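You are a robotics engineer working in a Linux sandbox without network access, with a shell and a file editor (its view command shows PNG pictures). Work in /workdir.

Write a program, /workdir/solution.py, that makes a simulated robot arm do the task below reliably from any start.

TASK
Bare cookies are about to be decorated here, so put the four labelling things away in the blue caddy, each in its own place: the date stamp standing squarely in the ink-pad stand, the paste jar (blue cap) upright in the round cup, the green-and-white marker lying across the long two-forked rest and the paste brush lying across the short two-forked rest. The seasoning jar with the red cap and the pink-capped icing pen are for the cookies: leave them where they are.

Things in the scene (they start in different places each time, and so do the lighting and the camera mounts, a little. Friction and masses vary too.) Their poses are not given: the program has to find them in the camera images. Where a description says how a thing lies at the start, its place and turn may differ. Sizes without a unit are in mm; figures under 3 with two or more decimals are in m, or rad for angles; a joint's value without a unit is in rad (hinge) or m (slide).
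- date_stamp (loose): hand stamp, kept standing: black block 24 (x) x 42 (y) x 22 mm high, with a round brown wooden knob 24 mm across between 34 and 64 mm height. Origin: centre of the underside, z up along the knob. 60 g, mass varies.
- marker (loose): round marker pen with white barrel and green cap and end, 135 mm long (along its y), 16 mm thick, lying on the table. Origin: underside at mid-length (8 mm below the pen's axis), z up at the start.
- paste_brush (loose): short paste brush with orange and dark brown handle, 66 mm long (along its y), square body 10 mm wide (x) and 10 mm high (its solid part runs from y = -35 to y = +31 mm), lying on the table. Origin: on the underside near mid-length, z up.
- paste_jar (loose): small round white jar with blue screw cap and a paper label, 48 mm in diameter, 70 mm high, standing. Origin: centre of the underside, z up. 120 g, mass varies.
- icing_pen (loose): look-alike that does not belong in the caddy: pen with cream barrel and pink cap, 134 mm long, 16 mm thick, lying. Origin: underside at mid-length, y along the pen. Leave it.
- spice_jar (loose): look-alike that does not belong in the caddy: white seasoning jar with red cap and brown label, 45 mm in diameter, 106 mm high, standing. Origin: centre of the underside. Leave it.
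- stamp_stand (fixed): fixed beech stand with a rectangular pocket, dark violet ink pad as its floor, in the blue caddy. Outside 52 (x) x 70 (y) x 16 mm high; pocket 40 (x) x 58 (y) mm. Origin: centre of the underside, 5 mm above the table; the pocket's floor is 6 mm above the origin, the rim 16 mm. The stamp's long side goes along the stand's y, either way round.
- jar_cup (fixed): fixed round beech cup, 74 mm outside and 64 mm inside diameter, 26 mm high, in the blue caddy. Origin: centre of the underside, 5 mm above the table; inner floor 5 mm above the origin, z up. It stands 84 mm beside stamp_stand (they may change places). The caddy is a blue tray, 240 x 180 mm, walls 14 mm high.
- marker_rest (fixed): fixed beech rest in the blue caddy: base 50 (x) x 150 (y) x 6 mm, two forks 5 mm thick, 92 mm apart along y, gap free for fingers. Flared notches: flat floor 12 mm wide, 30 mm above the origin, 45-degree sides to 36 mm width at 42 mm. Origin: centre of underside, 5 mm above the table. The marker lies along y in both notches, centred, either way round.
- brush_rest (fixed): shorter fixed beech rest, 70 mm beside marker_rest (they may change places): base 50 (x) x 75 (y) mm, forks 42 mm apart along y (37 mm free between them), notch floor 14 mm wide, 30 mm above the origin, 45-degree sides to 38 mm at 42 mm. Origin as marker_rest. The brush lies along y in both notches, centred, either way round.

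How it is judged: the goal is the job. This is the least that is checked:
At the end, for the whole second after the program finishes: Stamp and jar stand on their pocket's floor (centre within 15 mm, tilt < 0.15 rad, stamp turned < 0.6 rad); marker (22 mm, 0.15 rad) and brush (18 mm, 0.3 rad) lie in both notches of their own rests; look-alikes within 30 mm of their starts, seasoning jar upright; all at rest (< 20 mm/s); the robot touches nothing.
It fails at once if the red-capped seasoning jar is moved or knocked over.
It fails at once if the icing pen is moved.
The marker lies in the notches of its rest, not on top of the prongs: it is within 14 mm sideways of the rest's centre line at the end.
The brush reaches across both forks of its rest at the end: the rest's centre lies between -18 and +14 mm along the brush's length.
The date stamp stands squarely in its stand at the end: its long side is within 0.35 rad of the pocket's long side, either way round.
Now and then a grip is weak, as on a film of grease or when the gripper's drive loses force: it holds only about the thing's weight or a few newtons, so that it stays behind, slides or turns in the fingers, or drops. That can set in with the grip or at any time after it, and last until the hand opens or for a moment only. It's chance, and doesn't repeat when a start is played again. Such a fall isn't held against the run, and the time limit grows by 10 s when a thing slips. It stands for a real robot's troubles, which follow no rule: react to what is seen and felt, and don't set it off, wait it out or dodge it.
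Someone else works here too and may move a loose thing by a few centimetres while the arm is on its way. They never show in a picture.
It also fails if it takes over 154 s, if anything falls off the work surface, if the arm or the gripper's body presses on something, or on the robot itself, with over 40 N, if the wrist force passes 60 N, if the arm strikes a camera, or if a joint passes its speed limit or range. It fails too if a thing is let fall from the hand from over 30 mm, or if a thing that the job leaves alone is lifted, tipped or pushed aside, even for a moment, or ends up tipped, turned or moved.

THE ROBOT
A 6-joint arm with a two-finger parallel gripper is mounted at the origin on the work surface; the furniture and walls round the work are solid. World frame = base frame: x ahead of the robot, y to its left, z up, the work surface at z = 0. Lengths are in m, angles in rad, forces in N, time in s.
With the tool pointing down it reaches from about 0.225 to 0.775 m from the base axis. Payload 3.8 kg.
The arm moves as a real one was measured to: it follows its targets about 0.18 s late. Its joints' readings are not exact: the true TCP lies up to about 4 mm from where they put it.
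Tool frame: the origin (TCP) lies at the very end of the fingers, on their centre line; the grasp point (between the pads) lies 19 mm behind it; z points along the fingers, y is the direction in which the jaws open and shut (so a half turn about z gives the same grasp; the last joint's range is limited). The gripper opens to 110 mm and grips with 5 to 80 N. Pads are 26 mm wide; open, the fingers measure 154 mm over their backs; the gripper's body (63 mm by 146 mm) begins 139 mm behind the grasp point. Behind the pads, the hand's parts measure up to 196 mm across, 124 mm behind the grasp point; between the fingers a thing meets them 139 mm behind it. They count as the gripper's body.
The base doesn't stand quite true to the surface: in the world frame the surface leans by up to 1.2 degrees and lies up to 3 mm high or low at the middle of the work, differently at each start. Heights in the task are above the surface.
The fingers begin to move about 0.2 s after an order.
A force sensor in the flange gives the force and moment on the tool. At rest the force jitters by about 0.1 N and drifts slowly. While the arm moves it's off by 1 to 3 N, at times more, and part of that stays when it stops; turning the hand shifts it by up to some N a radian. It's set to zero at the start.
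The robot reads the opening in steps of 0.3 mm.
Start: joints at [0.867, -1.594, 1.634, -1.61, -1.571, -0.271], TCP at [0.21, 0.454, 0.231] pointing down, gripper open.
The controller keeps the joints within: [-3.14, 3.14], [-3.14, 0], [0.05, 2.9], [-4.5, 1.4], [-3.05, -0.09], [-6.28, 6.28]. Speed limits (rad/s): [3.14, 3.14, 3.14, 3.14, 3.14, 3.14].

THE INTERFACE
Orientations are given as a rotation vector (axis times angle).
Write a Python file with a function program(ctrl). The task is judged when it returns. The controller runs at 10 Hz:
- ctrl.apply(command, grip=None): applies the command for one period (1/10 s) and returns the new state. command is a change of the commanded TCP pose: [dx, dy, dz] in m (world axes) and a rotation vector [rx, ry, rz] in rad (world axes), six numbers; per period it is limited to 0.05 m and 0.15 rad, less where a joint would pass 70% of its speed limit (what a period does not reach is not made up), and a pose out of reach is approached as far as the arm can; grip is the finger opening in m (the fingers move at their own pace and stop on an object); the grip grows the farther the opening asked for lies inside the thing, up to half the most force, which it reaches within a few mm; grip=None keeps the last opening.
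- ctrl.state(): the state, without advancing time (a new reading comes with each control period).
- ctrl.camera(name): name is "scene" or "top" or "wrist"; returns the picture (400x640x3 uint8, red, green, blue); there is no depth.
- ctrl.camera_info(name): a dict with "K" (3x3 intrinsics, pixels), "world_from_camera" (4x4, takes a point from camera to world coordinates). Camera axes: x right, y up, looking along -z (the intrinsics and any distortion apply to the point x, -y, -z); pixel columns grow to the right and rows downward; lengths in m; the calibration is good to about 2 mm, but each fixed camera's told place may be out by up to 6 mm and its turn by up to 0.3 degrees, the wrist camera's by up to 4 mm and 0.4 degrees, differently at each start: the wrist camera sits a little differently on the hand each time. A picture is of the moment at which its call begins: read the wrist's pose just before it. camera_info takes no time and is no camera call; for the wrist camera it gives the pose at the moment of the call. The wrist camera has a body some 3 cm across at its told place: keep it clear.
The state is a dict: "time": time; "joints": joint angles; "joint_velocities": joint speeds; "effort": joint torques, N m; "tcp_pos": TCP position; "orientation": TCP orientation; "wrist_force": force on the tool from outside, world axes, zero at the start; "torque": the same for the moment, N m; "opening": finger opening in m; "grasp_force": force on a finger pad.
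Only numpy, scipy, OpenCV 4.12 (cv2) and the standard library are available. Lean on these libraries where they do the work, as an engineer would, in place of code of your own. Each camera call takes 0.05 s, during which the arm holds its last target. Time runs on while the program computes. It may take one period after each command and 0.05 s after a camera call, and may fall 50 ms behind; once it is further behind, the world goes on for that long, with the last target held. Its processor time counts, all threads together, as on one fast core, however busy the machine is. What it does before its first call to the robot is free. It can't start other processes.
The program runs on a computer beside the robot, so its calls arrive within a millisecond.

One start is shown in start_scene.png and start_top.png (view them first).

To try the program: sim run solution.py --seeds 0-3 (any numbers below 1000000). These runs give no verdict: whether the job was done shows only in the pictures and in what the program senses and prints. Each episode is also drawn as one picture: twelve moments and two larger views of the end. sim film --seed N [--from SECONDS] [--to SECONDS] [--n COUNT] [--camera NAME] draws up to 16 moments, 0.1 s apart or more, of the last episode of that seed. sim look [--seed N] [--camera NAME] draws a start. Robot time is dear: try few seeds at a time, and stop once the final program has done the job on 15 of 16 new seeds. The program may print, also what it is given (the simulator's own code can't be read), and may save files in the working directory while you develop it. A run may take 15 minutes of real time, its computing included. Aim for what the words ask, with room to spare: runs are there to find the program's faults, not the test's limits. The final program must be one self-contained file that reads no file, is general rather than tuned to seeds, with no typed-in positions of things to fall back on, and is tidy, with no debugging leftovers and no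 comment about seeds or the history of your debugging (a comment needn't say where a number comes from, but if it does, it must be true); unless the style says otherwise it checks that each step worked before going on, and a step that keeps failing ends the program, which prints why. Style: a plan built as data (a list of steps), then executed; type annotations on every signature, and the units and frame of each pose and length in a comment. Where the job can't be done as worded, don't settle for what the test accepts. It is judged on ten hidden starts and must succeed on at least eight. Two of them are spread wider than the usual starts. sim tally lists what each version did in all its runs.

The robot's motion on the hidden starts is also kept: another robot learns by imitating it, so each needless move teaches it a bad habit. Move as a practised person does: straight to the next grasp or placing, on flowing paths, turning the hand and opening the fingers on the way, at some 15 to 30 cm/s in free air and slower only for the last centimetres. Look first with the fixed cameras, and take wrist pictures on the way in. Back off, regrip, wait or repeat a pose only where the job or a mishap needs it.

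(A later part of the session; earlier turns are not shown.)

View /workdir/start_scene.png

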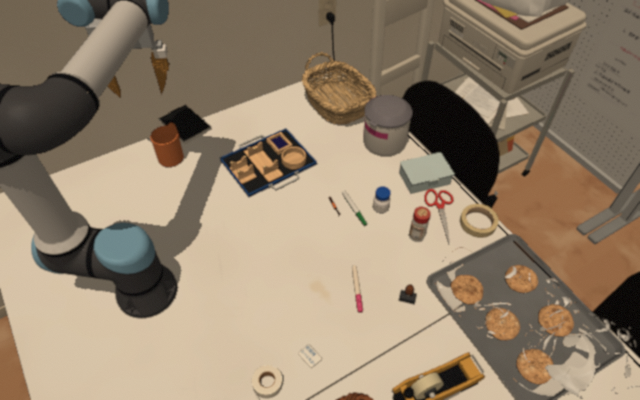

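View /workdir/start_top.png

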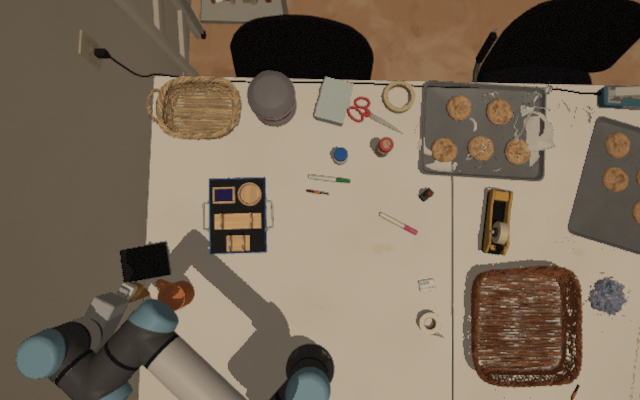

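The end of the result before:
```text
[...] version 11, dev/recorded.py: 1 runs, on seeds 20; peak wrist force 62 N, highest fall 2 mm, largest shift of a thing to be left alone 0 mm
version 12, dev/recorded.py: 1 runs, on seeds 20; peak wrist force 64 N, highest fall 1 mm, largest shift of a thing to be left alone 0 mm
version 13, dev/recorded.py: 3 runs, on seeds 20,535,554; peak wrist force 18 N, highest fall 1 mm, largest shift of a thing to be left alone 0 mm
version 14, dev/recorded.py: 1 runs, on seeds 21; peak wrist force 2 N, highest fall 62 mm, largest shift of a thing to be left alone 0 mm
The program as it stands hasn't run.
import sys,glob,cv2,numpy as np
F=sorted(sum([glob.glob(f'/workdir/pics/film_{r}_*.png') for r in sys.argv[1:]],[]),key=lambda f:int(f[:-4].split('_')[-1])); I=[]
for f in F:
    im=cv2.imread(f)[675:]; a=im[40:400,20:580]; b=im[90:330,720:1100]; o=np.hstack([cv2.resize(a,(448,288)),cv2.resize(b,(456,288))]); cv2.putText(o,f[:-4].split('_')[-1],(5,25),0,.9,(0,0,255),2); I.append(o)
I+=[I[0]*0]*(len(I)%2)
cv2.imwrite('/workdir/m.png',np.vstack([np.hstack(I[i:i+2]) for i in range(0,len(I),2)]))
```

```bash
cd /workdir && sed -n 420,1000p solution.py
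```

```bash
cd /workdir && sed -n 1000,1556p solution.py
```

```text
        return self.name


JAR = Thing(
    "paste jar", (0.010, 0.010, np.pi),
    Stance(JAR_MODEL, (Grip(0.048, (0, 0, 0.030), period=0),)),
    (Stance(FALLEN_JAR_MODEL, (Grip(0.048, (0, 0, 0.013), pitch=0.45, period=2 * np.pi),),
            np.array([-0.035, 0, 0.024])),))
STAMP = Thing(
    "date stamp", (0.008, 0.008, 0.22),
    Stance(STAMP_MODEL, (Grip(0.024, (0, 0, 0.015)), Grip(0.042, (0, 0, 0.013), np.pi / 2))),
    tuple(Stance(model, (Grip(0.024, (0.010, 0, 0.008), pitch=0.45, period=2 * np.pi),),
                 np.array([-0.032, 0, 0.012])) for model in FALLEN_STAMP_MODELS))
MARKER = Thing(  # gripped clear of both forks; by its tail only with the cap in the camera's view
    "marker", (0.012, 0.007, 0.1),
    Stance(MARKER_MODEL, tuple(Grip(0.016, (x, 0, 0.0025), period=np.pi if x >= 0 else 2 * np.pi)
                               for x in (0, 0.026, -0.026, -0.066, 0.066))))
BRUSH = Thing(
    "paste brush", (0.009, 0.007, 0.2),
    Stance(BRUSH_MODEL, (Grip(0.010, (0, 0, 0.0025)), Grip(0.066, (0, 0, 0.0025), np.pi / 2))))
THINGS = (JAR, STAMP, MARKER, BRUSH)
LOOK_ALIKES = {"seasoning jar": SPICE_JAR_MODEL, "icing pen": ICING_PEN_MODEL}


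FINGER_SECTIONS = np.array([(-1, 0.5), (42, 26), (98, 46), (157, 46)])  # mm: height, thickness


def hand_edges(opening: float) -> tuple[Edge, ...]:
    """The outline of the hand as the wrist camera sees it at an opening (m), in the hand frame."""
    lines = [((22.4, -15, 158), (22.4, 35, 158), (1, 0, 0))]  # mm: start, end, outward
    for side in (-1, 1):
        y = side * (opening / MM / 2 + 0.35)
        lines += [((-10, y, 0), (10, y, 0), (0, -side, 0)),
                  ((-12.8, y, 4), (-12.8, y, 45), (-1, 0, 0)),
                  ((-12.9, y, 60), (-12.9, y, 105), (-1, 0, 0)),
                  ((13, y + side * 3.9, 4), (13, y + side * 16.75, 28), (1, 0, 0))]
    return tuple(Edge(dimness, np.linspace(start, end, 8) * MM, 0, np.tile(outward, (8, 1)))
                 for start, end, outward in lines)


def hand_blinds(opening: float) -> list[Array]:
    """Corners (m, hand frame) of the convex parts of the hand that block the wrist camera's view."""
    pad = opening / MM / 2
    fingers = [np.concatenate([grid([-14.5, 14.5], [side * (pad - 0.5), side * (pad + thickness)], z)
                               for z, thickness in FINGER_SECTIONS]) for side in (-1, 1)]
    return [*fingers, grid([-30, 23], [-100, 100], 158)]


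def hand_bulk(opening: float) -> Array:
    """The fingers at an opening (m) as columns [x, y, underside, radius] (m, hand frame)."""
    steps = ((0, 0), (20, 12), (55, 25))  # mm: height above the TCP, distance outside the pad
    return np.concatenate([columns(grid([0], [0], 0), 14)] + [
        columns(grid([0], np.array([-1, 1]) * (opening / MM / 2 + out), z), 14) for z, out in steps])


def finger_gap(hand: Array, opening: float, obstacles: Array) -> float:
    """The least gap (m) from the fingers at a hand pose and opening (m) to columns (m, world)."""
    x, y, top = transform(invert(hand), obstacles[:, :3]).T
    back = opening / 2 + np.interp(top, *FINGER_SECTIONS.T * MM)
    gaps = np.hypot(np.maximum(np.abs(x) - 0.014, 0), np.maximum(np.abs(y) - back, 0)) - obstacles[:, 3]
    return float(gaps[top > 0].min(initial=np.inf))


# -------------------------------------------------------------------------------------- vision

@dataclass(frozen=True, eq=False)
class Shot:
    """One picture and the camera that took it."""
    rgb: Array     # white-balanced; NaN where the view is blocked
    K: Array       # intrinsics, pixels
    camera: Array  # 4x4 pose of the camera (m) in the frame that is measured in
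    doubt: float = 1.0  # how many times less its edges count, for being blurred by motion

    def pixels(self, points: Array) -> Array:
        """Where points (..., 3; m) show in the picture (..., 2; pixels)."""
        local = (points - self.camera[:3, 3]) @ self.camera[:3, :3]
        return local[..., :2] / local[..., 2:] * (-self.K[0, 0], self.K[1, 1]) + self.K[:2, 2]

    def colours(self, pixels: Array) -> Array:
        """The colours (..., 3) at pixels (..., N, 2); NaN where nothing is seen."""
        where = pixels.reshape(-1, pixels.shape[-2], 2).astype(np.float32)
        seen = cv2.remap(self.rgb, where, None, cv2.INTER_LINEAR, borderValue=(np.nan,) * 3)
        return seen.reshape(*pixels.shape[:-1], 3)

    def plan_view(self, centre: Array, reach: float, cell: float) -> tuple[Array, Array]:
        """A level square grid of points about `centre` (all m), and the colours seen at them."""
        steps = np.arange(-reach, reach + cell / 2, cell)
        points = centre[:3] + np.stack(np.meshgrid(steps, steps, 0, indexing="ij"), -1)[:, :, 0]
        return points, self.colours(self.pixels(points))

    def view_of(self, model: Model, pose: Array) -> float:
        """The share of the model's edges at `pose` that are in view."""
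        points = transform(pose, np.concatenate([edge.top for edge in model.edges]))
        return float(np.isfinite(self.colours(self.pixels(points))[:, 0]).mean())

    def without(self, solids: list[Array]) -> Shot:
        """The shot with convex solids, given by their corners (m), blanked out."""
        rgb = self.rgb.copy()
        for corners in solids:
            if ((self.camera[:3, 3] - corners) @ self.camera[:3, 2] > MM).all():  # ahead of the camera
                outline = cv2.convexHull(self.pixels(corners).round().astype(np.int32))
                cv2.fillConvexPoly(rgb, outline, (np.nan,) * 3)
        return replace(self, rgb=rgb)

    def moved(self, motion: Array) -> Shot:
        """The shot with its camera's pose multiplied from the left by `motion` (4x4, m)."""
        return replace(self, camera=motion @ self.camera)


@dataclass(frozen=True, eq=False)
class Estimate:
    """A pose and how well it is known."""
    pose: Array        # m and rad
    covariance: Array  # 4x4, in the same units

    def loosened(self, level: float, height: float, turn: float) -> Estimate:
        """The same pose with further doubt added, as standard deviations (m, m, rad)."""
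        return Estimate(self.pose, self.covariance + np.diag([level, level, height, turn]) ** 2)


def roughly(pose: Array, level: float = 0.008, height: float = 0.005, turn: float = 0.2) -> Estimate:
    """A pose known to the given standard deviations (m, m, rad)."""
    return Estimate(pose, np.zeros((4, 4))).loosened(level, height, turn)


def white_balance(picture: Array) -> Array:
    """The picture divided by the colour of the work surface, its commonest bright colour."""
    few = picture[::8, ::8].reshape(-1, 3)
    ranked = few[np.argsort(few.min(axis=1))]
    white = np.median(ranked[int(0.75 * len(ranked)):int(0.95 * len(ranked))], axis=0)
    return cv2.transform(picture.astype(np.float32), np.diag(1 / np.maximum(white, 1)))


def score(shot: Shot, patches: tuple[Patch, ...], poses: Array) -> Array:
    """How well the picture's colours agree with the patches at each pose (..., 4), from 0 to 1."""
    total = np.ones(poses.shape[:-1])
    for patch in patches:
        match = patch.colour(shot.colours(shot.pixels(transform(poses, patch.points))))
        seen = np.isfinite(match).sum(axis=-1)
        if_unseen = 0.0 if patch is patches[0] else 0.8
        mean = np.where(seen > len(patch.points) / 4,
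                        np.nansum(match, axis=-1) / np.maximum(seen, 1), if_unseen)
        total *= patch.floor + (1 - patch.floor) * mean
    return total


def search(shot: Shot, model: Model, centre: Array, reach: float) -> list[tuple[float, Array]]:
    """Likely (score, pose) pairs, best first, within `reach` (m) of `centre` (m) and at its height."""
    cell = 3 * MM
    anchor = model.patches[0].points.mean(axis=0)
    points, rgb = shot.plan_view(centre[:3] + (0, 0, anchor[2]), reach + np.hypot(*anchor[:2]), cell)
    match = np.nan_to_num(model.patches[0].colour(rgb))
    size = np.linalg.norm(model.patches[0].points.std(axis=0)) / cell
    spots = cv2.GaussianBlur(match, (0, 0), size) - cv2.blur(match, (int(7 * size) | 1,) * 2)
    radius = np.hypot(points[..., 0], points[..., 1])
    peaks = ((spots == cv2.dilate(spots, np.ones((5, 5)))) & (spots > 0.04)
             & (radius > ARM_REACH[0]) & (radius < ARM_REACH[1]))
    if not peaks.any():
        return []
    promise = spots * (0.05 + cv2.blur(np.nan_to_num(bare(rgb)), (21, 21)) ** 2)
    candidates = points[peaks][np.argsort(-promise[peaks])[:30]]

    def about_anchor(tries: Array) -> Array:
        return np.concatenate([transform(tries, -anchor[None])[..., 0, :], tries[..., 3:]], axis=-1)

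    def best_of(tries: Array) -> tuple[Array, Array]:
        scores = score(shot, model.patches, about_anchor(tries))
        rows = np.argsort(-scores.max(axis=1))[:4]
        return tries[rows, scores[rows].argmax(axis=1)], scores[rows].max(axis=1)

    turns = np.arange(0, max(model.period, 0.1), np.pi / 18)[:, None] * (0, 0, 0, 1)
    best, scores = best_of(np.pad(candidates, ((0, 0), (0, 1)))[:, None] + turns)
    nudges = np.array([(x, y, 0, yaw) for x in (0, -1, 1) for y in (0, -1, 1) for yaw in (0, -1, 1)])
    nudges = nudges * (cell, cell, 0, 0.1 * bool(model.period))
    for step in (1.5, 1.0, 0.5):
        best, scores = best_of(best[:, None] + nudges * step)
    return [(float(value), pose) for value, pose in zip(scores, about_anchor(best)) if value > 0.08]


def swung(model: Model, pose: Array, angle: float) -> Array:
    """The pose turned by an angle (rad) about the model's most telling patch."""
    pivot = np.append(model.patches[0].points.mean(axis=0), 0)
    return compose(compose(pose, pivot + (0, 0, 0, angle)), -pivot)


def both_ways(model: Model, pose: Array, angles: Any) -> Array:
    """The pose swung by each of the angles (rad), and then its reverse likewise."""
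    return np.array([swung(model, pose, way + angle) for way in (0, np.pi) for angle in angles])


def shading(shot: Shot, model: Model, poses: Array) -> Array:
    """How much light and shade runs along every third of the pale body in view, at each pose (N, 4)."""
    across = grid([0], np.linspace(-2, 2, 19) * model.bulk[:, 3].max() / MM, 0)
    points = (model.pale_body[:, None] + across).reshape(-1, 3)
    shade = lightness(shot.colours(shot.pixels(transform(poses, points))))
    slopes = np.diff(np.log(shade + 0.05).reshape(len(poses), 3, -1, len(across)))
    return np.nansum(np.fmin.reduce(np.abs(np.median(slopes, axis=2)), axis=1), axis=1)


def is_reversed(shot: Shot, model: Model, pose: Array) -> bool:
    """Whether the pale body's colour or shading clearly runs the other way than at `pose`."""
    poses = both_ways(model, pose, (0, -0.06, 0.06))
    ahead, behind = score(shot, model.patches, poses[[0, 3]])
    if min(ahead, behind) < 0.5 * max(ahead, behind):
        return bool(behind > ahead)
    ahead, behind = shading(shot, model, poses).reshape(2, 3).max(axis=1)
    body = shot.colours(shot.pixels(transform(pose, model.pale_body)))
    return bool(behind > 2.5 * ahead + 0.1 and np.isfinite(body).mean() > 0.6)


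@dataclass(frozen=True, eq=False)
class Crossings:
    """Where a model's edges were found in a picture."""
    points: Array   # (N, 3), m, model frame
    pixels: Array   # (N, 2), where each was found
    normals: Array  # (N, 2), unit vectors across the edge in the picture
    weights: Array  # (N,), 1 / pixels; 0 where no edge was found
    sought: Array   # (N,), whether there was an edge to be seen

    def misfit(self, shot: Shot, pose: Array) -> Array:
        """Signed distances (pixels) from the model's edges at `pose` to those found."""
        return ((shot.pixels(transform(pose, self.points)) - self.pixels) * self.normals).sum(axis=1)

    def residuals(self, shot: Shot, pose: Array, knee: float) -> Array:
        """Weighted misfits, flattened beyond `knee` (pixels) so that stray edges count little."""
        misfit = self.misfit(shot, pose) / knee
        return self.weights * knee * np.sign(misfit) * np.sqrt(np.log1p(misfit ** 2))

    def agreement(self, shot: Shot, pose: Array) -> float:
        """The share of the edges sought that lie where the model at `pose` puts them."""
        fitting = (np.abs(self.misfit(shot, pose)) < 2) & (self.weights > 0)
        return float(fitting.sum() / max(self.sought.sum(), 1))


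def find_edges(shot: Shot, edges: tuple[Edge, ...], pose: Array, span: float) -> Crossings:
    """Look `span` pixels to either side of each edge for the steepest fall of its contrast."""
    top = np.concatenate([edge.top for edge in edges])
    foot = np.concatenate([edge.top - (0, 0, edge.depth) for edge in edges])
    outward = np.concatenate([edge.outward for edge in edges])
    along = np.concatenate([np.gradient(edge.top, axis=0) for edge in edges])
    at_top, at_foot, beyond, ahead = shot.pixels(np.stack(
        [transform(pose, points) for points in (top, foot, top + MM * outward, top + 0.01 * along)]))
    normals = (ahead - at_top)[:, ::-1] * (1, -1)
    normals *= np.sign((normals * (beyond - at_top)).sum(axis=1, keepdims=True))
    normals /= np.linalg.norm(normals, axis=1, keepdims=True) + 1e-12
    foot_shows = ((at_foot - at_top) * normals).sum(axis=1, keepdims=True) > 0
    start = np.where(foot_shows, at_foot, at_top)

    steps = np.arange(-round(span) - 2, round(span) + 3)
    rgb = shot.colours(start[:, None] + steps[:, None] * normals[:, None])
    counts = np.array([len(edge.top) for edge in edges])
    profile = np.concatenate([edge.contrast(part)
                              for edge, part in zip(edges, np.split(rgb, np.cumsum(counts)[:-1]))])
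    fall = profile[:, :-2] - profile[:, 2:]
    peaks = (fall[:, 1:-1] > 0.03) & (fall[:, 1:-1] >= fall[:, :-2]) & (fall[:, 1:-1] >= fall[:, 2:])
    nearness = np.exp(-0.5 * (steps[2:-2] / span) ** 2)
    index = 1 + np.where(peaks, fall[:, 1:-1] * nearness, 0).argmax(axis=1)
    before, peak, after = (fall[np.arange(len(fall)), index + shift] for shift in (-1, 0, 1))
    offset = steps[1:-1][index] + 0.5 * (before - after) / np.minimum(before - 2 * peak + after, -1e-6)
    sought = (np.isfinite(fall[:, round(span):round(span) + 3]).all(axis=1)
              & ~(foot_shows[:, 0] & np.repeat([edge.top_only for edge in edges], counts)))
    found = sought & peaks.any(axis=1)
    weights = np.repeat(4 / np.sqrt(np.minimum(counts, 8)), counts) / shot.doubt
    pixels = start + np.where(found, offset, 0)[:, None] * normals
    return Crossings(np.where(foot_shows, foot, top), pixels, normals, weights * found, sought)


@dataclass(frozen=True, eq=False)
class Fit:
    """The outcome of fitting a model's edges to a picture."""
    estimate: Estimate
    in_view: float    # the share of the edges that could be seen
    agreement: float  # the share of those that fit


def fit(shot: Shot, model: Model, prior: Estimate) -> Fit:
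    """Refine `prior` so that the model's edges lie on those in the picture."""
    whiten = np.linalg.inv(np.linalg.cholesky(prior.covariance))
< truncated lines 279-290 >
...), found.agreement(shot, pose))


def confirm(shot: Shot, model: Model, prior: Estimate) -> Fit:
    """The fit from `prior` or from its reverse; its agreement is cut where the colours belie it."""
    result = fit(shot, model, prior)
    reverse = replace(prior, pose=swung(model, result.estimate.pose, np.pi))
    if model.pale_body is not None:
        if is_reversed(shot, model, result.estimate.pose):
            result = fit(shot, model, reverse)
    elif model.period > np.pi and result.agreement < 0.9:
        other = fit(shot, model, reverse)
        result = other if other.agreement > result.agreement + 0.1 else result
    essential = tuple(patch for patch in model.patches if patch.floor == 0)
    borne_out = ramp(score(shot, essential, result.estimate.pose), 0.08, 0.3) * (result.in_view > 0.4)
    return replace(result, agreement=float(borne_out * result.agreement))


def observe(shot: Shot, model: Model, prior: Estimate, reach: float) -> Fit:
    """The best fit of a thing where it is expected, or else within `reach` (m) of there."""
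    fits = [confirm(shot, model, prior)]
    if fits[0].agreement < GOOD_FIT:
        height = max(np.sqrt(prior.covariance[2, 2]), 0.002)
        for _, pose in search(shot, model, prior.pose, reach)[:2]:
            if model.pale_body is not None and np.cos(pose[3] - prior.pose[3]) < 0:
                pose = swung(model, pose, np.pi)
            fits.append(confirm(shot, model, roughly(pose, 0.003, height)))
    return max(fits, key=lambda one: one.agreement)


def isolation(top: Shot, model: Model, pose: Array) -> float:
    """The share of bare surface on an oval round a thing at a world pose."""
    reach = (np.abs(model.bulk[:, :2]) + model.bulk[:, 3:]).max(axis=0) + 0.02  # m
    oval = ring(0, 0, 0, 1 / MM, 32) * np.append(reach, 0)
    return float(np.nan_to_num(bare(top.colours(top.pixels(transform(pose, oval))))).mean())


def locate(top: Shot, scene: Shot, model: Model, least_score: float, taken: Array) -> Array | None:
    """The world pose of a thing that stands alone on the surface, from both fixed cameras.

    Glare may wash it out in either view, so each puts forward candidates. Places within the
    columns `taken` (m, world) belong to something else.
    """
    def near(shot: Shot, pose: Array) -> tuple[float, Array]:
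        return next(iter(search(shot, model, pose, 0.025)), (0.0, pose))

    pairs = [(found, near(scene, found[1])) for found in search(top, model, WORK_MIDDLE, WORK_REACH)]
    pairs += [(near(top, found[1]), found) for found in search(scene, model, WORK_MIDDLE, WORK_REACH)]
    ranked = []
    for (above, top_pose), (aslant, scene_pose) in pairs:
        pose = top_pose if above > 0.3 * aslant else scene_pose
        if (np.linalg.norm(taken[:, :2] - pose[:2], axis=1) > taken[:, 3]).all():
            value = max(above, aslant) * (0.25 + 0.75 * min(above, aslant))
            ranked.append((value * isolation(top, model, pose) ** 2, pose))
    value, pose = max(ranked, key=lambda pair: pair[0], default=(0, None))
    if value < least_score:
        return None
    if model.pale_body is not None:
        poses = both_ways(model, pose, np.linspace(-0.24, 0.24, 17))
        return poses[np.argmax(shading(top, model, poses) + shading(scene, model, poses))]
    return fit(top, model, roughly(pose, 0.005, MM)).estimate.pose if model.edges else pose


def find_clutter(top: Shot) -> Array:
    """Columns (m, world) over whatever is broad and dark; heights are unknown and left zero."""
    points, rgb = top.plan_view(WORK_MIDDLE, WORK_REACH, 0.01)
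    covered = (lightness(rgb) < 0.75).astype(np.uint8)
    disc = cv2.getStructuringElement(cv2.MORPH_ELLIPSE, (9, 9))
    return columns(points[cv2.morphologyEx(covered, cv2.MORPH_OPEN, disc) > 0], 8)


def calibrate_mount(shot: Shot, opening: float) -> Array | None:
    """The wrist camera's true pose (4x4, m, hand frame) from a shot measured in the hand frame."""
    doubt = np.array([0.002] * 3 + [0.0035] * 3)  # m and rad
    edges, origin, error = hand_edges(opening), np.zeros(4), np.zeros(6)

    def corrected(by: Array) -> Shot:
        return replace(shot, camera=shot.camera @ matrix(by[:3], Rotation.from_rotvec(by[3:])))

    for span in (16, 8, 3, 2):
        found = find_edges(corrected(error), edges, origin, span)
        error = least_squares(
            lambda e: np.r_[found.residuals(corrected(e), origin, span / 3), e / doubt],
            error, x_scale=doubt, method="lm", ftol=1e-4).x
    return corrected(error).camera if found.agreement(corrected(error), origin) > 0.6 else None


# -------------------------------------------------------------------------------------- routes

# (extra height, sweep) in m, from the lowest and roundest arch to the highest and squarest
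ARCH_SHAPES = ((0, 0.16), (0.015, 0.16), (0.015, 0.09), (0.03, 0.09), (0.03, 0.04), (0.05, 0.01))


def lowest_clear(hands: Array, bulk: Array, obstacles: Array) -> Array:
    """The lowest TCP height (m, world) at each hand pose at which `bulk` passes over the obstacles.

    `bulk` is columns by their undersides in the hand frame, `obstacles` by their tops in the world.
    """
    centres = transform(hands, bulk[:, :3])[..., None, :2]
    gaps = np.linalg.norm(centres - obstacles[:, :2], axis=-1) - bulk[:, 3:] - obstacles[:, 3]
    tops = np.where(gaps < SIDE_MARGIN, obstacles[:, 2], 0.005)
    return (tops - bulk[:, 2:3]).max(axis=(-1, -2)) + TOP_MARGIN


def arch(start: Array, goal: Array, heights: Array, sweep: float) -> tuple[Array, float, float]:
    """Hand poses up from `start`, across and down to `goal`, with rounded corners.

    `heights` (m, world) are the top of the straight rise, the two corners and the top of the
    straight descent; `sweep` (m) is how far the corners may reach along the way across. Also
    gives the lengths (m) of the straight rise and descent.
    """
    rise, first, second, descent = np.c_[[start[:2], start[:2], goal[:2], goal[:2]], heights]
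    cut = (second - first) * min(0.5, sweep / (np.linalg.norm(second - first) + 1e-9))
    t = np.linspace(0, 1, 30)[:, None]
    corners = [(1 - t) ** 2 * a + 2 * t * (1 - t) * b + t ** 2 * c
               for a, b, c in ((rise, first, first + cut), (second - cut, second, descent))]
    knots = np.concatenate([[start[:3]], *corners, [goal[:3]]])
    along = np.r_[0, np.cumsum(np.linalg.norm(np.diff(knots, axis=0), axis=1))]
    turn = np.abs(goal - start)[3:].max() + 1e-6
    spacing = np.clip(0.02 * (along[-2] - along[1]) / turn, MM, 0.004)  # m; finer where the hand turns
    even = np.linspace(0, along[-1], int(along[-1] / spacing) + 5)
    share = ramp(even, along[1], along[-2] + 1e-6)[:, None]
    angles = start[3:] + (goal[3:] - start[3:]) * share ** 2 * (3 - 2 * share)
    path = np.c_[np.transpose([np.interp(even, along, axis) for axis in knots.T]), angles]
    return path, along[1], along[-1] - along[-2]


@dataclass(frozen=True, eq=False)
class Route:
    """A timed path of the hand."""
    hands: Array    # (N, 5) hand poses
    times: Array    # (N,), s
    left: Array     # (N,), m of path still ahead
    rise: float     # m at its start that go straight up
    descent: float  # m at its end that go straight down


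def timed(hands: Array, rise: float, descent: float, creep: float | None) -> Route:
    """Time a path within the limits of speed and acceleration.

    If it lands, it slows to CREEP_SPEED at `creep` (m) before its end.
    """
    moves = np.diff(hands, axis=0)
    lengths = np.linalg.norm(moves[:, :3], axis=1) + 1e-9
    left = np.r_[np.cumsum(lengths[::-1])[::-1], 0]
    bend = np.linalg.norm(np.diff(moves[:, :3] / lengths[:, None], axis=0), axis=1) / lengths[1:]
    turn = np.linalg.norm(moves[1:, 3:], axis=1) / lengths[1:]
    room = left + np.inf if creep is None else np.maximum(left - creep, 0)
    speed = np.minimum(CRUISE_SPEED, CREEP_SPEED + 2 * room + 25 * room ** 2)
    speed[1:-1] = np.min([speed[1:-1], np.sqrt(1.5 * ACCELERATION / (bend + 1e-9)),
                          TURN_SPEED * np.cos(hands[1:-1, 4]) / (turn + 1e-9)], axis=0)
    speed[[0, -1]] = 0.01
    speed = np.sqrt((speed ** 2 + 2 * ACCELERATION * np.abs(left[:, None] - left)).min(axis=1))
    times = np.r_[0, np.cumsum(2 * lengths / (speed[:-1] + speed[1:]))]
    return Route(hands, times, left, rise, descent)


def plan_route(start: Array, goal: Array, bulk: Array, obstacles: Array,
               lift: float = 0, creep: float = 0) -> Route:
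    """The lowest and roundest arch between two hand poses that keeps `bulk` off the obstacles.

    It begins by going straight up for at least `lift` (m); a landing creeps its last `creep` (m).
    """
    if np.linalg.norm(goal[:2] - start[:2]) < 0.004 and np.abs(goal[3:] - start[3:]).max() < 0.1:
        return timed(np.linspace(start, goal, 20), 0, max(start[2] - goal[2], 0) + LOOK_AHEAD, creep)
    floor = lowest_clear(np.linspace(start, goal, 40), bulk, obstacles)
    landing = goal[2] < floor[-1]
    rise, descent = max(start[2] + lift, floor[0]), floor[-1] + LOOK_AHEAD if landing else goal[2]
    bow = min(0.04, 0.2 * np.linalg.norm(goal[:2] - start[:2]) + 0.01)
    for extra, sweep in ARCH_SHAPES:
        cruise = floor.max() + extra
        corners = max(cruise, rise + bow * (rise > start[2])), max(cruise, descent + bow * landing)
        hands, up, down = arch(start, goal, np.array([rise, *corners, descent]), sweep)
        if is_clear(hands, up, down, bulk, obstacles):
            break
    return timed(hands, up, down, creep if landing else None)


def is_clear(hands: Array, rise: float, descent: float, bulk: Array, obstacles: Array) -> bool:
    """Whether a path keeps clear between its straight rise and descent (m long)."""
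    along = np.r_[0, np.cumsum(np.linalg.norm(np.diff(hands[:, :3], axis=0), axis=1))]
    free = hands[(along > rise) & (along < along[-1] - descent)][::3]
    return bool((free[:, 2] > lowest_clear(free, bulk, obstacles) - 0.008).all())


# ------------------------------------------------------------------------------------- the arm

class Arm:
    """The controller, with the commanded hand pose kept track of."""

    def __init__(self, ctrl: Any) -> None:
        self.ctrl = ctrl
        self.state: dict[str, Any] = ctrl.state()
        self.target = np.r_[self.state["tcp_pos"], self._rotation().as_euler("ZYX")[:2]]  # hand pose
        self.aim = self._rotation()     # the commanded orientation, world frame
        self.stride = np.zeros(5)       # the target's last change
        self.blank: Shot | None = None  # the wrist camera's calibrated view, hand frame

    def _rotation(self) -> Rotation:
        return Rotation.from_rotvec(self.state["orientation"]) * Rotation.from_rotvec([0, np.pi, 0])

    @property
    def frame(self) -> Array:
        """The measured hand frame (4x4, m) in the world."""
        return matrix(self.state["tcp_pos"], self._rotation())

    @property
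    def pose(self) -> Array:
        """The measured hand pose."""
        return np.r_[self.state["tcp_pos"],
                     self.target[3:] + wrap(self._rotation().as_euler("ZYX")[:2] - self.target[3:])]

    @property
    def opening(self) -> float:
        """The measured opening (m)."""
        return float(self.state["opening"])

    @property
    def has_arrived(self) -> bool:
        """Whether the hand, which lags, is as good as at its target."""
        return bool(np.linalg.norm(self.state["tcp_pos"] - self.target[:3]) < 0.003
                    and (self._rotation() * self.aim.inv()).magnitude() < 0.02)

    def step(self, hand: Array, grip: float | None = None) -> None:
        """Command a hand pose, as far as one period allows, and an opening (m)."""
        move = hand - self.target
        move /= max(1, np.linalg.norm(move[:3]) / 0.045, np.linalg.norm(move[3:]) / 0.14)
        aim = hand_rotation(self.target + move)
        self.state = self.ctrl.apply([*move[:3], *(aim * self.aim.inv()).as_rotvec()], grip)
        self.target, self.aim, self.stride = self.target + move, aim, move

    def hold(self, periods: int, grip: float | None = None) -> None:
        """Keep the commanded pose."""
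        for _ in range(periods):
            self.step(self.target, grip)

    def resync(self) -> None:
        """Come to rest and take up the controller's target anew, as it may have cut a command short."""
        for _ in range(6):
            if np.abs(self.state["joint_velocities"]).max() > 0.005:
                self.hold(1)
        self.target, self.aim = self.pose, self._rotation()

    def brake(self, grip: float | None = None) -> None:
        """Come to a smooth stop without going any lower, and command an opening (m)."""
        stride = np.where(np.arange(5) == 2, np.maximum(self.stride, 0), self.stride)
        for share in (0.6, 0.25, 0) if self.stride.any() else ():
            self.step(self.target + share * stride, grip)

    def fixed_shot(self, name: str) -> Shot:
        """A picture by one of the cameras, measured in the world frame as the robot is told it."""
        info = self.ctrl.camera_info(name)
        return Shot(white_balance(self.ctrl.camera(name)), info["K"], info["world_from_camera"])

    def hand_shot(self) -> tuple[Shot, Array]:
        """A wrist picture measured in the hand frame, and that frame (4x4, m) in the world."""
        self.state = self.ctrl.state()
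        frame = self.frame
        lag = np.linalg.norm((self.target - self.pose) * (1, 1, 0.3, 0.1, 0.3))  # m; grows with speed
        shot = replace(self.fixed_shot("wrist"), camera=self.blank.camera, doubt=1 + lag / 0.008)
        return shot.without(hand_blinds(self.opening)), frame

    def view_of(self, model: Model, pose: Array) -> float:
        """The share of a model's edges at a world pose that a wrist picture would show now."""
        return self.blank.without(hand_blinds(self.opening)).moved(self.frame).view_of(model, pose)


class Flight:
    """The following of one route, whose end may be shifted on the way."""

    def __init__(self, arm: Arm, route: Route) -> None:
        self.arm, self.route = arm, route
        self.goal = route.hands[-1]       # hand pose
        self.shift = np.zeros(5)          # of the commanded pose from the route
        self.clock, self.pace = 0.0, 1.0  # s along the route, and how fast that runs
        self.calm = np.array(arm.state["wrist_force"])  # N, world: the reading without contact
        self.touched = False

    @property
    def left(self) -> float:
        """The length (m) of the route still to be commanded."""
        return float(np.interp(self.clock, self.route.times, self.route.left))

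    @property
    def risen(self) -> bool:
        return self.route.left[0] - self.left >= self.route.rise

    @property
    def entering(self) -> bool:
        """Whether the hand is on the last stretch, where it may no longer move sideways."""
        return self.left < self.route.descent - LOOK_AHEAD
```

```text

    @property
    def done(self) -> bool:
        return self.touched or (self.left == 0 and np.allclose(self.arm.target, self.goal, atol=5e-4))

    def stays_clear(self, bulk: Array, obstacles: Array) -> bool:
        """Whether the rest of the route is still clear when it is shifted to end at the goal."""
        ahead = self.route.hands[self.route.left <= self.left] + self.goal - self.route.hands[-1]
        return is_clear(ahead, 0, self.route.descent, bulk, obstacles)

    def advance(self, grip: float | None = None, may_enter: bool = True) -> None:
        """Move on by one period; the last stretch waits for `may_enter` and for any shift."""
        lack = self.goal - self.route.hands[-1] - self.shift
        periods_needed = max(np.linalg.norm(lack[:2]) / 0.012, abs(lack[3]) / 0.07)
        self.shift = self.shift + lack * min(0.6, 1 / max(periods_needed, 1e-9))
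        entry = np.interp(LOOK_AHEAD - self.route.descent - 1e-4, -self.route.left, self.route.times)
        pace = 1.0
        if periods_needed > 0.5 or not may_enter:
            pace = np.clip((entry - self.clock) / PERIOD / (periods_needed + 1), 0, 1)
        self.pace = min(pace, self.pace + 0.35)
        self.clock += self.pace * PERIOD
        on_route = [np.interp(self.clock, self.route.times, axis) for axis in self.route.hands.T]
        self.arm.step(self.shift + on_route, grip)
        self.feel()

    def feel(self) -> None:
        """Stop pressing if the hand has met something."""
        push = self.arm.state["wrist_force"] - self.calm
        landed = self.entering and push[2] > TOUCH_FORCE
        if self.risen and (landed or np.linalg.norm(push) > BUMP_FORCE):
            self.touched = True
            self.arm.step(self.arm.pose + np.r_[push / np.linalg.norm(push) * MM, 0, 0])
        elif not self.entering:
            self.calm = self.calm + 0.5 * push

    def finish(self, grip: float | None = None) -> None:
        """Fly what is left of the route and wait for the hand to get to its end."""
        while not self.done:
            self.advance(grip if self.risen else None)
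        for _ in range(6):
            if self.touched or self.arm.has_arrived:
                return
            self.arm.hold(1)
            self.feel()
        self.arm.resync()
        self.arm.step(self.goal)
        self.arm.hold(3)


# --------------------------------------------------------------------------------------- steps

class Failure(Exception):
    """The job cannot go on."""


class Mishap(Exception):
    """Something went wrong with a thing that finding it anew may put right."""

    def __init__(self, thing: Thing, what: str) -> None:
        super().__init__(f"the {thing.name} {what}")
        self.thing = thing


class Job:
    """What is known about the scene. All poses are in the world frame, but for `held`."""

    def __init__(self, arm: Arm) -> None:
        self.arm = arm
        self.layout = LAYOUTS[0]
        self.caddy = roughly(np.zeros(4))
        self.poses: dict[Thing, Estimate] = {}
        self.stances = {thing: thing.upright for thing in THINGS}
        self.origins: dict[Thing, Array] = {}  # the pose from which each was first picked up
        self.stowed: set[Thing] = set()
        self.look_alikes: dict[Model, Array] = {}
        self.clutter = np.empty((0, 4))        # columns, m
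        self.grip = JAR.upright.grips[0]       # the one in use
        self.held = np.zeros(4)                # pose of the thing in the fingers, hand frame
        self.held_opening = 0.0                # m, as read when it was gripped

    @property
    def keep_off(self) -> Array:
        """The look-alikes as columns [x, y, top, radius] (m)."""
        return np.concatenate([placed(model.bulk, pose) for model, pose in self.look_alikes.items()])

    def slot(self, thing: Thing) -> Array:
        """The pose of a thing when it is put away."""
        return compose(self.caddy.pose, self.layout.slots[thing.name])

    def is_in_slot(self, thing: Thing, seen: Fit, least_fit: float) -> bool:
        """Whether the thing is seen as good as in its slot, with at least this agreement."""
        x, y, z, yaw = compose(invert(self.slot(thing)), seen.estimate.pose)
        near = (np.abs([x, y, wrap(yaw, np.pi)]) < thing.tolerance).all() and abs(z) < 0.012
        return bool(near and seen.agreement > least_fit)

    def is_by_caddy(self, place: Array) -> bool:
        """Whether a place [x, y, ...] (m) is in the caddy or close beside it."""
        x, y, *_ = compose(invert(self.caddy.pose), (*place[:2], 0, 0))
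        return bool(abs(x) < 0.15 and abs(y) < 0.13)

    def obstacles(self, target: Thing, with_target: bool) -> Array:
        """What stands on the surface, as columns [x, y, top, radius] (m).

        Things yet to be fetched count as wider, since somebody may have moved them.
        """
        standing = [placed(self.layout.model.bulk, self.caddy.pose), self.keep_off]
        for thing, seen in self.poses.items():
            if with_target or thing is not target:
                wider = 0 if thing is target or thing in self.stowed else 0.035
                standing.append(placed(self.stances[thing].model.bulk, seen.pose) + (0, 0, 0, wider))
        return np.concatenate(standing)

    def roomy_yaw(self, thing: Thing, tcp: Array, outline: Array) -> float:
        """The yaw (rad), near the present one, that leaves room round a hand with its TCP at `tcp` (m).

        `outline` is the points (N, 3; m, hand frame) of the hand and arm that need the room.
        """
        now = self.arm.target[3]
        yaws = np.clip(now + np.linspace(-np.pi, np.pi, 49), -MAX_YAW, MAX_YAW)
        points = transform(np.c_[np.tile(tcp, (len(yaws), 1)), yaws], outline)[..., :2]
        obstacles = self.obstacles(thing, with_target=False)
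        near = np.r_[obstacles[obstacles[:, 2] > tcp[2] + 0.015], self.clutter]
        gaps = np.linalg.norm(points[..., None, :] - near[:, :2], axis=-1) - near[:, 3]
        radii = np.linalg.norm(points, axis=-1)
        overreach = np.maximum(radii - ARM_REACH[1] + 0.05, ARM_REACH[0] + 0.1 - radii).max(axis=1)
        cramp = np.maximum(0.05 - gaps.min(axis=(1, 2)), 0) + np.maximum(overreach, 0)
        return float(yaws[np.argmin(np.abs(yaws - now) + 100 * cramp)])

    def roomy_grip(self, thing: Thing, present: Grip | None) -> Grip:
        """The first grip that keeps well off the look-alikes, or else the roomiest.

        The `present` one is kept while it will do.
        """
        pose = self.poses[thing].pose

        def merit(grip: Grip) -> tuple[float, bool]:
            gap = finger_gap(grip.hand(pose, 0), grip.width + PICK_ROOM, self.keep_off)
            return min(gap + 0.007 * (grip is present), 0.008), grip is present

        return max(self.stances[thing].grips, key=merit)

    def best_yaw(self, thing: Thing, grip: Grip, pose: Array, opening: float) -> float:
        """The hand's yaw (rad) for a thing at a world pose, with the fingers at an opening (m)."""
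        hand = grip.hand(pose, self.arm.target[3])
        if grip.period:
            return hand[3] - grip.period * np.sign(hand[3]) * (abs(hand[3]) > MAX_YAW)
        back = opening / MM / 2 + 30  # mm from the TCP to a finger's back
        return self.roomy_yaw(thing, hand[:3], grid([0], [-back, back], 0))

    def wrist_shot(self) -> Shot:
        """A wrist picture measured in the world frame, with the look-alikes' colours blanked out."""
        shot, frame = self.arm.hand_shot()
        return shot.moved(frame).without([transform(pose, box_round(model.patches[0].points, 0.012))
                                          for model, pose in self.look_alikes.items()])

    def track_caddy(self, shot: Shot) -> None:
        """Update the caddy's pose from a wrist picture, if it shows enough of it.

        The arm's own error changes from place to place, so earlier pictures count for little.
        """
        result = fit(shot, self.layout.model, self.caddy.loosened(0.006, 0.001, 0.005))
        if result.in_view > 0.2 and result.agreement > GOOD_FIT:
            self.caddy = result.estimate


def close_fingers(arm: Arm, width: float) -> bool:
    """Shut the fingers; gives whether they stopped on something of about this width (m)."""
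    start, still = arm.opening, 0
    for _ in range(12):
        before = arm.opening
        arm.hold(1, 0.0)
        still = still + 1 if before - arm.opening < MM and arm.opening < start - 0.003 else 0
        if arm.state["grasp_force"] > 20 or still > 1:
            break
    return max(0.002, width - 0.014) < arm.opening < width + 0.005  # the pads give by some mm


def check_grip(job: Job, thing: Thing) -> None:
    """Raise a Mishap if the fingers have shut, and note where the thing will have come down."""
    if job.arm.opening < 0.5 * job.held_opening and job.arm.state["grasp_force"] < 2:
        x, y, _, yaw = compose(job.arm.pose, job.held)
        if np.linalg.norm(job.poses[thing].pose[:2] - (x, y)) > 0.02:
            job.poses[thing] = roughly(np.array([x, y, job.origins[thing][2], yaw]))
        raise Mishap(thing, "slipped out of the fingers")


def open_fingers(arm: Arm, opening: float) -> None:
    """Open the fingers to an opening (m) and wait for them."""
    for _ in range(10):
        arm.hold(1, opening)
        if arm.opening > opening - 0.004:
            return
    raise Failure("the fingers do not open")


class Step(Protocol):
    def run(self, job: Job) -> list[Step]:
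        """Do the step and check it. Gives any steps to do next; raises Mishap or Failure."""


@dataclass(frozen=True)
class Survey:
    """Find everything with the fixed cameras, and calibrate the wrist camera on the fingers."""

    def run(self, job: Job) -> list[Step]:
        arm = job.arm
        top, scene, wrist = (arm.fixed_shot(name) for name in ("top", "scene", "wrist"))
        mount = calibrate_mount(wrist.moved(np.linalg.inv(arm.frame)), arm.opening)
        if mount is None:
            raise Failure("the wrist camera does not show the fingers")
        arm.blank = replace(wrist, camera=mount)

        taken = np.empty((0, 4))

        def required(name: str, model: Model) -> Array:
            nonlocal taken
            pose = locate(top, scene, model, 0.05, taken)
            if pose is None:
                raise Failure(f"the {name} is nowhere to be seen")
            taken = np.r_[taken, placed(model.bulk, pose)]
            return pose

        def likeness(layout: Layout) -> float:
            found = (search(shot, layout.model, WORK_MIDDLE, WORK_REACH) for shot in (top, scene))
            return sum(ranked[0][0] for ranked in found if ranked)

        job.layout = max(LAYOUTS, key=likeness)
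        job.caddy = roughly(required("caddy", job.layout.model), turn=0.03)
        job.look_alikes = {model: required(name, model) for name, model in LOOK_ALIKES.items()}
        job.poses = {thing: roughly(required(thing.name, thing.upright.model)) for thing in THINGS}
        clutter = find_clutter(top)
        job.clutter = clutter[[not job.is_by_caddy(column) for column in clutter]]
        return []


@dataclass(frozen=True)
class Pick:
    """Fly to a thing, correcting the aim by wrist pictures, and grip it."""
    thing: Thing

    def run(self, job: Job) -> list[Step]:
        arm, thing = job.arm, self.thing
        flight = self.approach(job)
        flight.finish()
        if flight.touched:
            if arm.pose[2] > flight.goal[2] + 0.012 + self.creep(job):
                raise Mishap(thing, "could not be reached: the fingers met something")
            arm.step(arm.target + (0, 0, 0.002, 0, 0))
        if not close_fingers(arm, job.grip.width):
            raise Mishap(thing, "was not gripped")
        if arm.state["grasp_force"] < FIRM_GRIP:
            raise Mishap(thing, "is gripped too weakly")
        x, _, z, yaw = compose(invert(arm.pose), job.poses[thing].pose)
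        z = np.clip(z, -2 * job.grip.tcp[2], -0.002)
        job.held = np.array([x, 0, z, turned(-job.grip.turn, yaw, np.pi)])  # the jaws square it
        job.held_opening = arm.opening
        job.origins.setdefault(thing, job.poses[thing].pose)
        return []

    def creep(self, job: Job) -> float:
        """How far (m) to feel the way down: the height of what has fallen is less well known."""
        thing = self.thing
        in_caddy = thing in job.origins and job.is_by_caddy(job.poses[thing].pose)
        return 0.03 if in_caddy else 0.015 if job.stances[thing] in thing.fallen else 0

    def set_out(self, job: Job) -> tuple[Flight, float]:
        """The flight to where the thing is thought to be, and the opening (m) to arrive with."""
        thing, grip, pose = self.thing, job.grip, job.poses[self.thing].pose
        opening = grip.width + PICK_ROOM
        goal = grip.hand(pose, job.best_yaw(thing, grip, pose, opening))
        x, y, top = transform(invert(goal), job.keep_off[:, :3]).T
        view_blocked = ((top > 0.05) & (x > 0) & (x < 0.075) & (np.abs(y) < 0.035)).any()
        if view_blocked and grip.period == np.pi:
            other_side = replace(grip, turn=goal[3] - pose[3] + np.pi, period=2 * np.pi)
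            goal[3] = job.best_yaw(thing, other_side, pose, opening)
        if finger_gap(goal, opening, job.obstacles(thing, False)) < SIDE_MARGIN:
            opening = grip.width + TIGHT_ROOM
        route = plan_route(job.arm.target, goal, hand_bulk(opening), job.obstacles(thing, True),
                           creep=self.creep(job))
        return Flight(job.arm, route), opening

    def approach(self, job: Job) -> Flight:
        """Fly in, taking pictures whenever the thing is in view, up to the last millimetres."""
        arm, thing, model = job.arm, self.thing, job.stances[self.thing].model
        job.grip = job.roomy_grip(thing, None)
        flight, opening = self.set_out(job)
        seen, last_picture, last_progress = False, -np.inf, arm.state["time"]
        deadline = last_progress + flight.route.times[-1] + 8
        while not flight.touched and (flight.left > 0.004 or not seen):
            left = flight.left
            flight.advance(opening if flight.risen else None, may_enter=seen)
            now = arm.state["time"]
            last_progress = now if flight.left < left else last_progress
            if now - last_progress > 1.2 or now > deadline:
                raise Mishap(thing, "is not where it was")
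            if (not flight.risen or flight.left > 0.24 or now - last_picture < (0.3 if seen else 0.2)
                    or arm.view_of(model, job.poses[thing].pose) < 0.55):
                continue
            last_picture = now
            if self.sight(job, seen):
                seen = True
                if not self.steer(job, flight, opening):
                    arm.brake()
                    flight, opening = self.set_out(job)
        return flight

    def sight(self, job: Job, seen_before: bool) -> bool:
        """Update the thing's pose from a wrist picture; gives whether it showed well enough."""
        expected = job.poses[self.thing].loosened(0.0015, 0.0007, 0.02)
        result = observe(job.wrist_shot(), job.stances[self.thing].model, expected, 0.09)
        elsewhere = np.linalg.norm(result.estimate.pose[:2] - expected.pose[:2]) > 0.02
        if result.agreement < (GOOD_FIT if seen_before or elsewhere else FAIR_FIT):
            return False
        job.poses[self.thing] = result.estimate
        return True

    def steer(self, job: Job, flight: Flight, opening: float) -> bool:
        """Aim the flight anew; gives whether its route still serves at this opening (m)."""
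        before, job.grip = job.grip, job.roomy_grip(self.thing, job.grip)
        goal = job.grip.hand(job.poses[self.thing].pose, flight.goal[3])
        jump, flight.goal = np.linalg.norm(goal[:2] - flight.goal[:2]), goal
        if job.grip is not before:
            return False
        return jump < 0.008 or (not flight.entering and flight.stays_clear(
            hand_bulk(opening), job.obstacles(self.thing, True)))


@dataclass(frozen=True)
class Place:
    """Carry the held thing to its slot, correcting the aim by wrist pictures, and let it go."""
    thing: Thing

    def run(self, job: Job) -> list[Step]:
        arm, thing = job.arm, self.thing
        opening = job.grip.width + TIGHT_ROOM
        flight = self.carry(job, opening)
        flight.finish()
        stopped_short = arm.pose[2] > flight.goal[2] + 0.007
        open_fingers(arm, opening)
        expected = roughly(compose(arm.pose, job.held), 0.004, 0.002, 0.05)
        shot = job.wrist_shot()
        job.track_caddy(shot)
        result = confirm(shot, thing.upright.model, expected)
        job.poses[thing] = result.estimate if result.agreement > FAIR_FIT else expected
        if not job.is_in_slot(thing, result, GOOD_FIT if stopped_short else FAIR_FIT):
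            raise Mishap(thing, "is not seen in its place")
        job.stowed.add(thing)
        return []

    def carry(self, job: Job, opening: float) -> Flight:
        """Fly to the slot, where the fingers will go to an opening (m), and watch the grip."""
        arm, thing = job.arm, self.thing
        start, obstacles = arm.target, job.obstacles(thing, False)
        tall = bool(thing.fallen)  # such a thing can slide far and still be in the fingers
        gripped_at = self.seen_height(job, arm.hand_shot()[0]) if tall else np.nan
        either_way = replace(job.grip, period=min(job.grip.period, np.pi))
        goal = self.goal(job, job.best_yaw(thing, either_way, job.slot(thing), opening))
        flight = Flight(arm, plan_route(start, goal, self.bulk(job), obstacles, lift=0.04 * tall))
        lifted, last_picture = not tall, -np.inf
        while not flight.done:
            flight.advance()
            check_grip(job, thing)
            now, rise = arm.state["time"], arm.pose[2] - start[2]
            if not lifted and rise > 0.009:
                lifted, last_picture = True, now
                if gripped_at - self.seen_height(job, arm.hand_shot()[0]) > 0.6 * rise:
                    self.set_back(job, start, gripped_at)
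                    raise Mishap(thing, "stayed behind in a weak grip")
            elif flight.risen and 0.004 < flight.left < 0.24 and now - last_picture > 0.3:
                last_picture = now
                shot, frame = arm.hand_shot()
                slide = gripped_at - self.seen_height(job, shot) if tall else 0
                if slide > 0.006:
                    print(f"At {now:.1f} s the {thing.name} had slid down by {slide / MM:.0f} mm.")
                    job.held, gripped_at = job.held - (0, 0, slide, 0), gripped_at - slide
                own = thing.upright.model.bulk
                box = transform(job.held, box_round(own[:, :3], own[:, 3].max()))
                job.track_caddy(shot.without([box]).moved(frame))
                flight.goal = self.goal(job, flight.goal[3])
        return flight

    def set_back(self, job: Job, start: Array, gripped_at: float) -> None:
        """Stop, and feel the way down by as much as the thing has come up with the hand.

        `start` is the hand pose at which it was gripped, at the height `gripped_at` (m, hand frame).
        """
        arm = job.arm
        arm.hold(2)
        slide = np.nan_to_num(gripped_at - self.seen_height(job, arm.hand_shot()[0]))
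        descent = arm.target[2] - start[2] - max(slide, 0)
        if descent > 0.003:
            path = np.linspace(arm.target, arm.target - (0, 0, descent, 0, 0), 20)
            Flight(arm, timed(path, 0, descent + LOOK_AHEAD, descent)).finish()

    def goal(self, job: Job, near_yaw: float) -> Array:
        """The hand pose at which to let go, turned least from a yaw (rad)."""
        slot = job.slot(self.thing) + (0, 0, RELEASE_HEIGHT, 0)
        yaw = turned(slot[3] + job.grip.turn, near_yaw, min(job.grip.period, np.pi))
        return np.append(compose(np.append(slot[:3], yaw), -job.held * (1, 1, 1, 0)), 0)

    def bulk(self, job: Job) -> Array:
        """The fingers and the held thing as columns [x, y, underside, radius] (m, hand frame)."""
        underside = self.thing.upright.model.bulk * (1, 1, 0, 1)
        return np.r_[hand_bulk(job.grip.width), placed(underside, job.held)]

    def seen_height(self, job: Job, shot: Shot) -> float:
        """The held thing's height (m, hand frame) in a shot in that frame; NaN if it is unclear."""
        for slide, least in ((0, SOUND_FIT), (0.018, 0.75), (0.036, 0.75)):  # m, agreement
            prior = roughly(job.held - (0, 0, slide, 0), 0.0004, 0.02, 0.01)
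            result = fit(shot, self.thing.upright.model, prior)
            if result.agreement > least:
                return result.estimate.pose[2]
        return np.nan


@dataclass(frozen=True)
class StandUp:
    """Swing the fallen thing that is held upright, and stand it on the open surface."""
    thing: Thing

    def run(self, job: Job) -> list[Step]:
        arm, thing, grip, base = job.arm, self.thing, job.grip, job.stances[self.thing].base
        spot = job.poses[thing].pose[:3]
        if job.is_by_caddy(spot):
            spot = job.origins[thing][:3]
        swing = -1.4  # rad; from the tilt that is left it settles by itself
        tcp = Rotation.from_euler("Y", swing).apply(grip.tcp - base) + (0, 0, base[2] * np.cos(swing))
        yaw = job.roomy_yaw(thing, spot + (0, 0, 0.07), grid([-60, -150, -300], [-70, 70], 0))
        goal = np.r_[transform(np.append(spot, yaw), tcp[None])[0], yaw, grip.pitch + swing]
        bulk = np.r_[hand_bulk(grip.width), columns(grid([0], [0], -55), 55)]
        route = plan_route(arm.target, goal, bulk, job.obstacles(thing, False), creep=0.01)
        flight = Flight(arm, route)
        while not flight.done:
            flight.advance()
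            check_grip(job, thing)
        flight.finish()
        open_fingers(arm, grip.width + PICK_ROOM)
        job.stances[thing], job.poses[thing] = thing.upright, roughly(np.append(spot, yaw))
        return [Find(thing)]


@dataclass(frozen=True)
class Find:
    """Look for a thing anew, first from where the hand is, and give the steps that it now needs."""
    thing: Thing

    def run(self, job: Job) -> list[Step]:
        arm, thing = job.arm, self.thing
        job.stowed.discard(thing)
        opening = max(arm.opening, job.grip.width + TIGHT_ROOM)
        arm.brake(opening)
        open_fingers(arm, opening)
        stance, seen = self.look(job)
        if seen.agreement < GOOD_FIT or seen.in_view < 0.8 or abs(arm.target[4]) > 0.1:
            for lookout in self.lookouts(job):
                route = plan_route(arm.target, lookout, hand_bulk(opening), job.obstacles(thing, True))
                Flight(arm, route).finish()
                arm.resync()
                stance, seen = self.look(job)
                if seen.agreement > FAIR_FIT:
                    break
            else:
                raise Mishap(thing, "cannot be found")
        job.stances[thing], job.poses[thing] = stance, seen.estimate.loosened(0.002, 0.002, 0.05)
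        if stance in thing.fallen:
            return [Pick(thing), StandUp(thing)]
        if not job.is_in_slot(thing, seen, SOUND_FIT):
            return [Pick(thing), Place(thing)]
        job.stowed.add(thing)
        return []

    def look(self, job: Job) -> tuple[Stance, Fit]:
        """The stance and fit that a wrist picture bears out best near where the thing should be."""
        shot, pose = job.wrist_shot(), job.poses[self.thing].pose
        heights = [pose[2]]
        if job.is_by_caddy(pose):
            heights = job.caddy.pose[2] + np.array([0.003, 0.018, 0.036])
        priors = [roughly(np.r_[pose[:2], z, pose[3]], 0.004) for z in heights]
        best, most = (self.thing.upright, Fit(priors[0], 0, 0)), 0.0
        for stance in (self.thing.upright, *self.thing.fallen):
            for prior in priors:
                seen = observe(shot, stance.model, prior, 0.2)
                colour = score(shot, stance.model.patches, seen.estimate.pose)
                # Out on the surface, the colours or the outline must rule out other things.
                sure = colour > 0.7 or seen.agreement > 0.8 or job.is_by_caddy(seen.estimate.pose)
                if sure and colour * seen.agreement > most:
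                    best, most = (stance, seen), colour * seen.agreement
        return best

    def lookouts(self, job: Job) -> Iterator[Array]:
        """Hand poses to look from: over the expected place, then where the fixed cameras suggest."""
        arm, thing = job.arm, self.thing

        def over(pose: Array, yaw: float) -> Array:
            return np.append(compose(np.r_[pose[:2], 0.15, yaw], (-0.04, 0, 0, 0)), 0)

        yield over(job.poses[thing].pose, arm.target[3])
        yield over(job.poses[thing].pose, arm.target[3] - np.copysign(2, arm.target[3]))
        top, scene = arm.fixed_shot("top"), arm.fixed_shot("scene")
        for stance in (thing.upright, *thing.fallen):
            pose = locate(top, scene, stance.model, 0.4, job.keep_off)
            if pose is not None:
                job.poses[thing] = roughly(pose)
                yield over(pose, arm.target[3])


@dataclass(frozen=True)
class Withdraw:
    """Lift the hand clear, and check that nothing in view has left its place."""

    def run(self, job: Job) -> list[Step]:
        arm = job.arm
        path = np.linspace(arm.target, arm.target + (0, 0, 0.09, 0, 0), 20)
        Flight(arm, timed(path, 0.09, 0, None)).finish()
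        shot = job.wrist_shot()
        for thing in THINGS:
            result = confirm(shot, thing.upright.model, job.poses[thing].loosened(0.003, 0.003, 0.05))
            if result.in_view > 0.8 and result.agreement < 0.25:
                raise Mishap(thing, "has left its place")
        return []


PLAN: list[Step] = [
    Survey(),
    Pick(JAR), Place(JAR),
    Pick(STAMP), Place(STAMP),
    Pick(MARKER), Place(MARKER),
    Pick(BRUSH), Place(BRUSH),
    Withdraw(),
]


def execute(plan: list[Step], job: Job) -> None:
    """Run the steps in order. After a mishap, finding the thing takes the place of its steps."""
    pending, tries, trouble = list(plan), Counter(), "none"
    while pending:
        step = pending[0]
        tries[step] += 1
        if tries[step] > MAX_TRIES:
            raise Failure(f"{step} was tried {MAX_TRIES} times in vain; last trouble: {trouble}")
        try:
            pending = step.run(job) + pending[1:]
        except Mishap as mishap:
            trouble = str(mishap)
            print(f"At {job.arm.state['time']:.1f} s {trouble}.")
            pending = [Find(mishap.thing)] + [
                later for later in pending if getattr(later, "thing", None) is not mishap.thing]


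def program(ctrl: Any) -> None:
    cv2.setNumThreads(1)
    try:
        execute(PLAN, Job(Arm(ctrl)))
    except Failure as failure:
        print(f"Stopped: {failure}.")
    else:
        print("All four things are in their places.")
```

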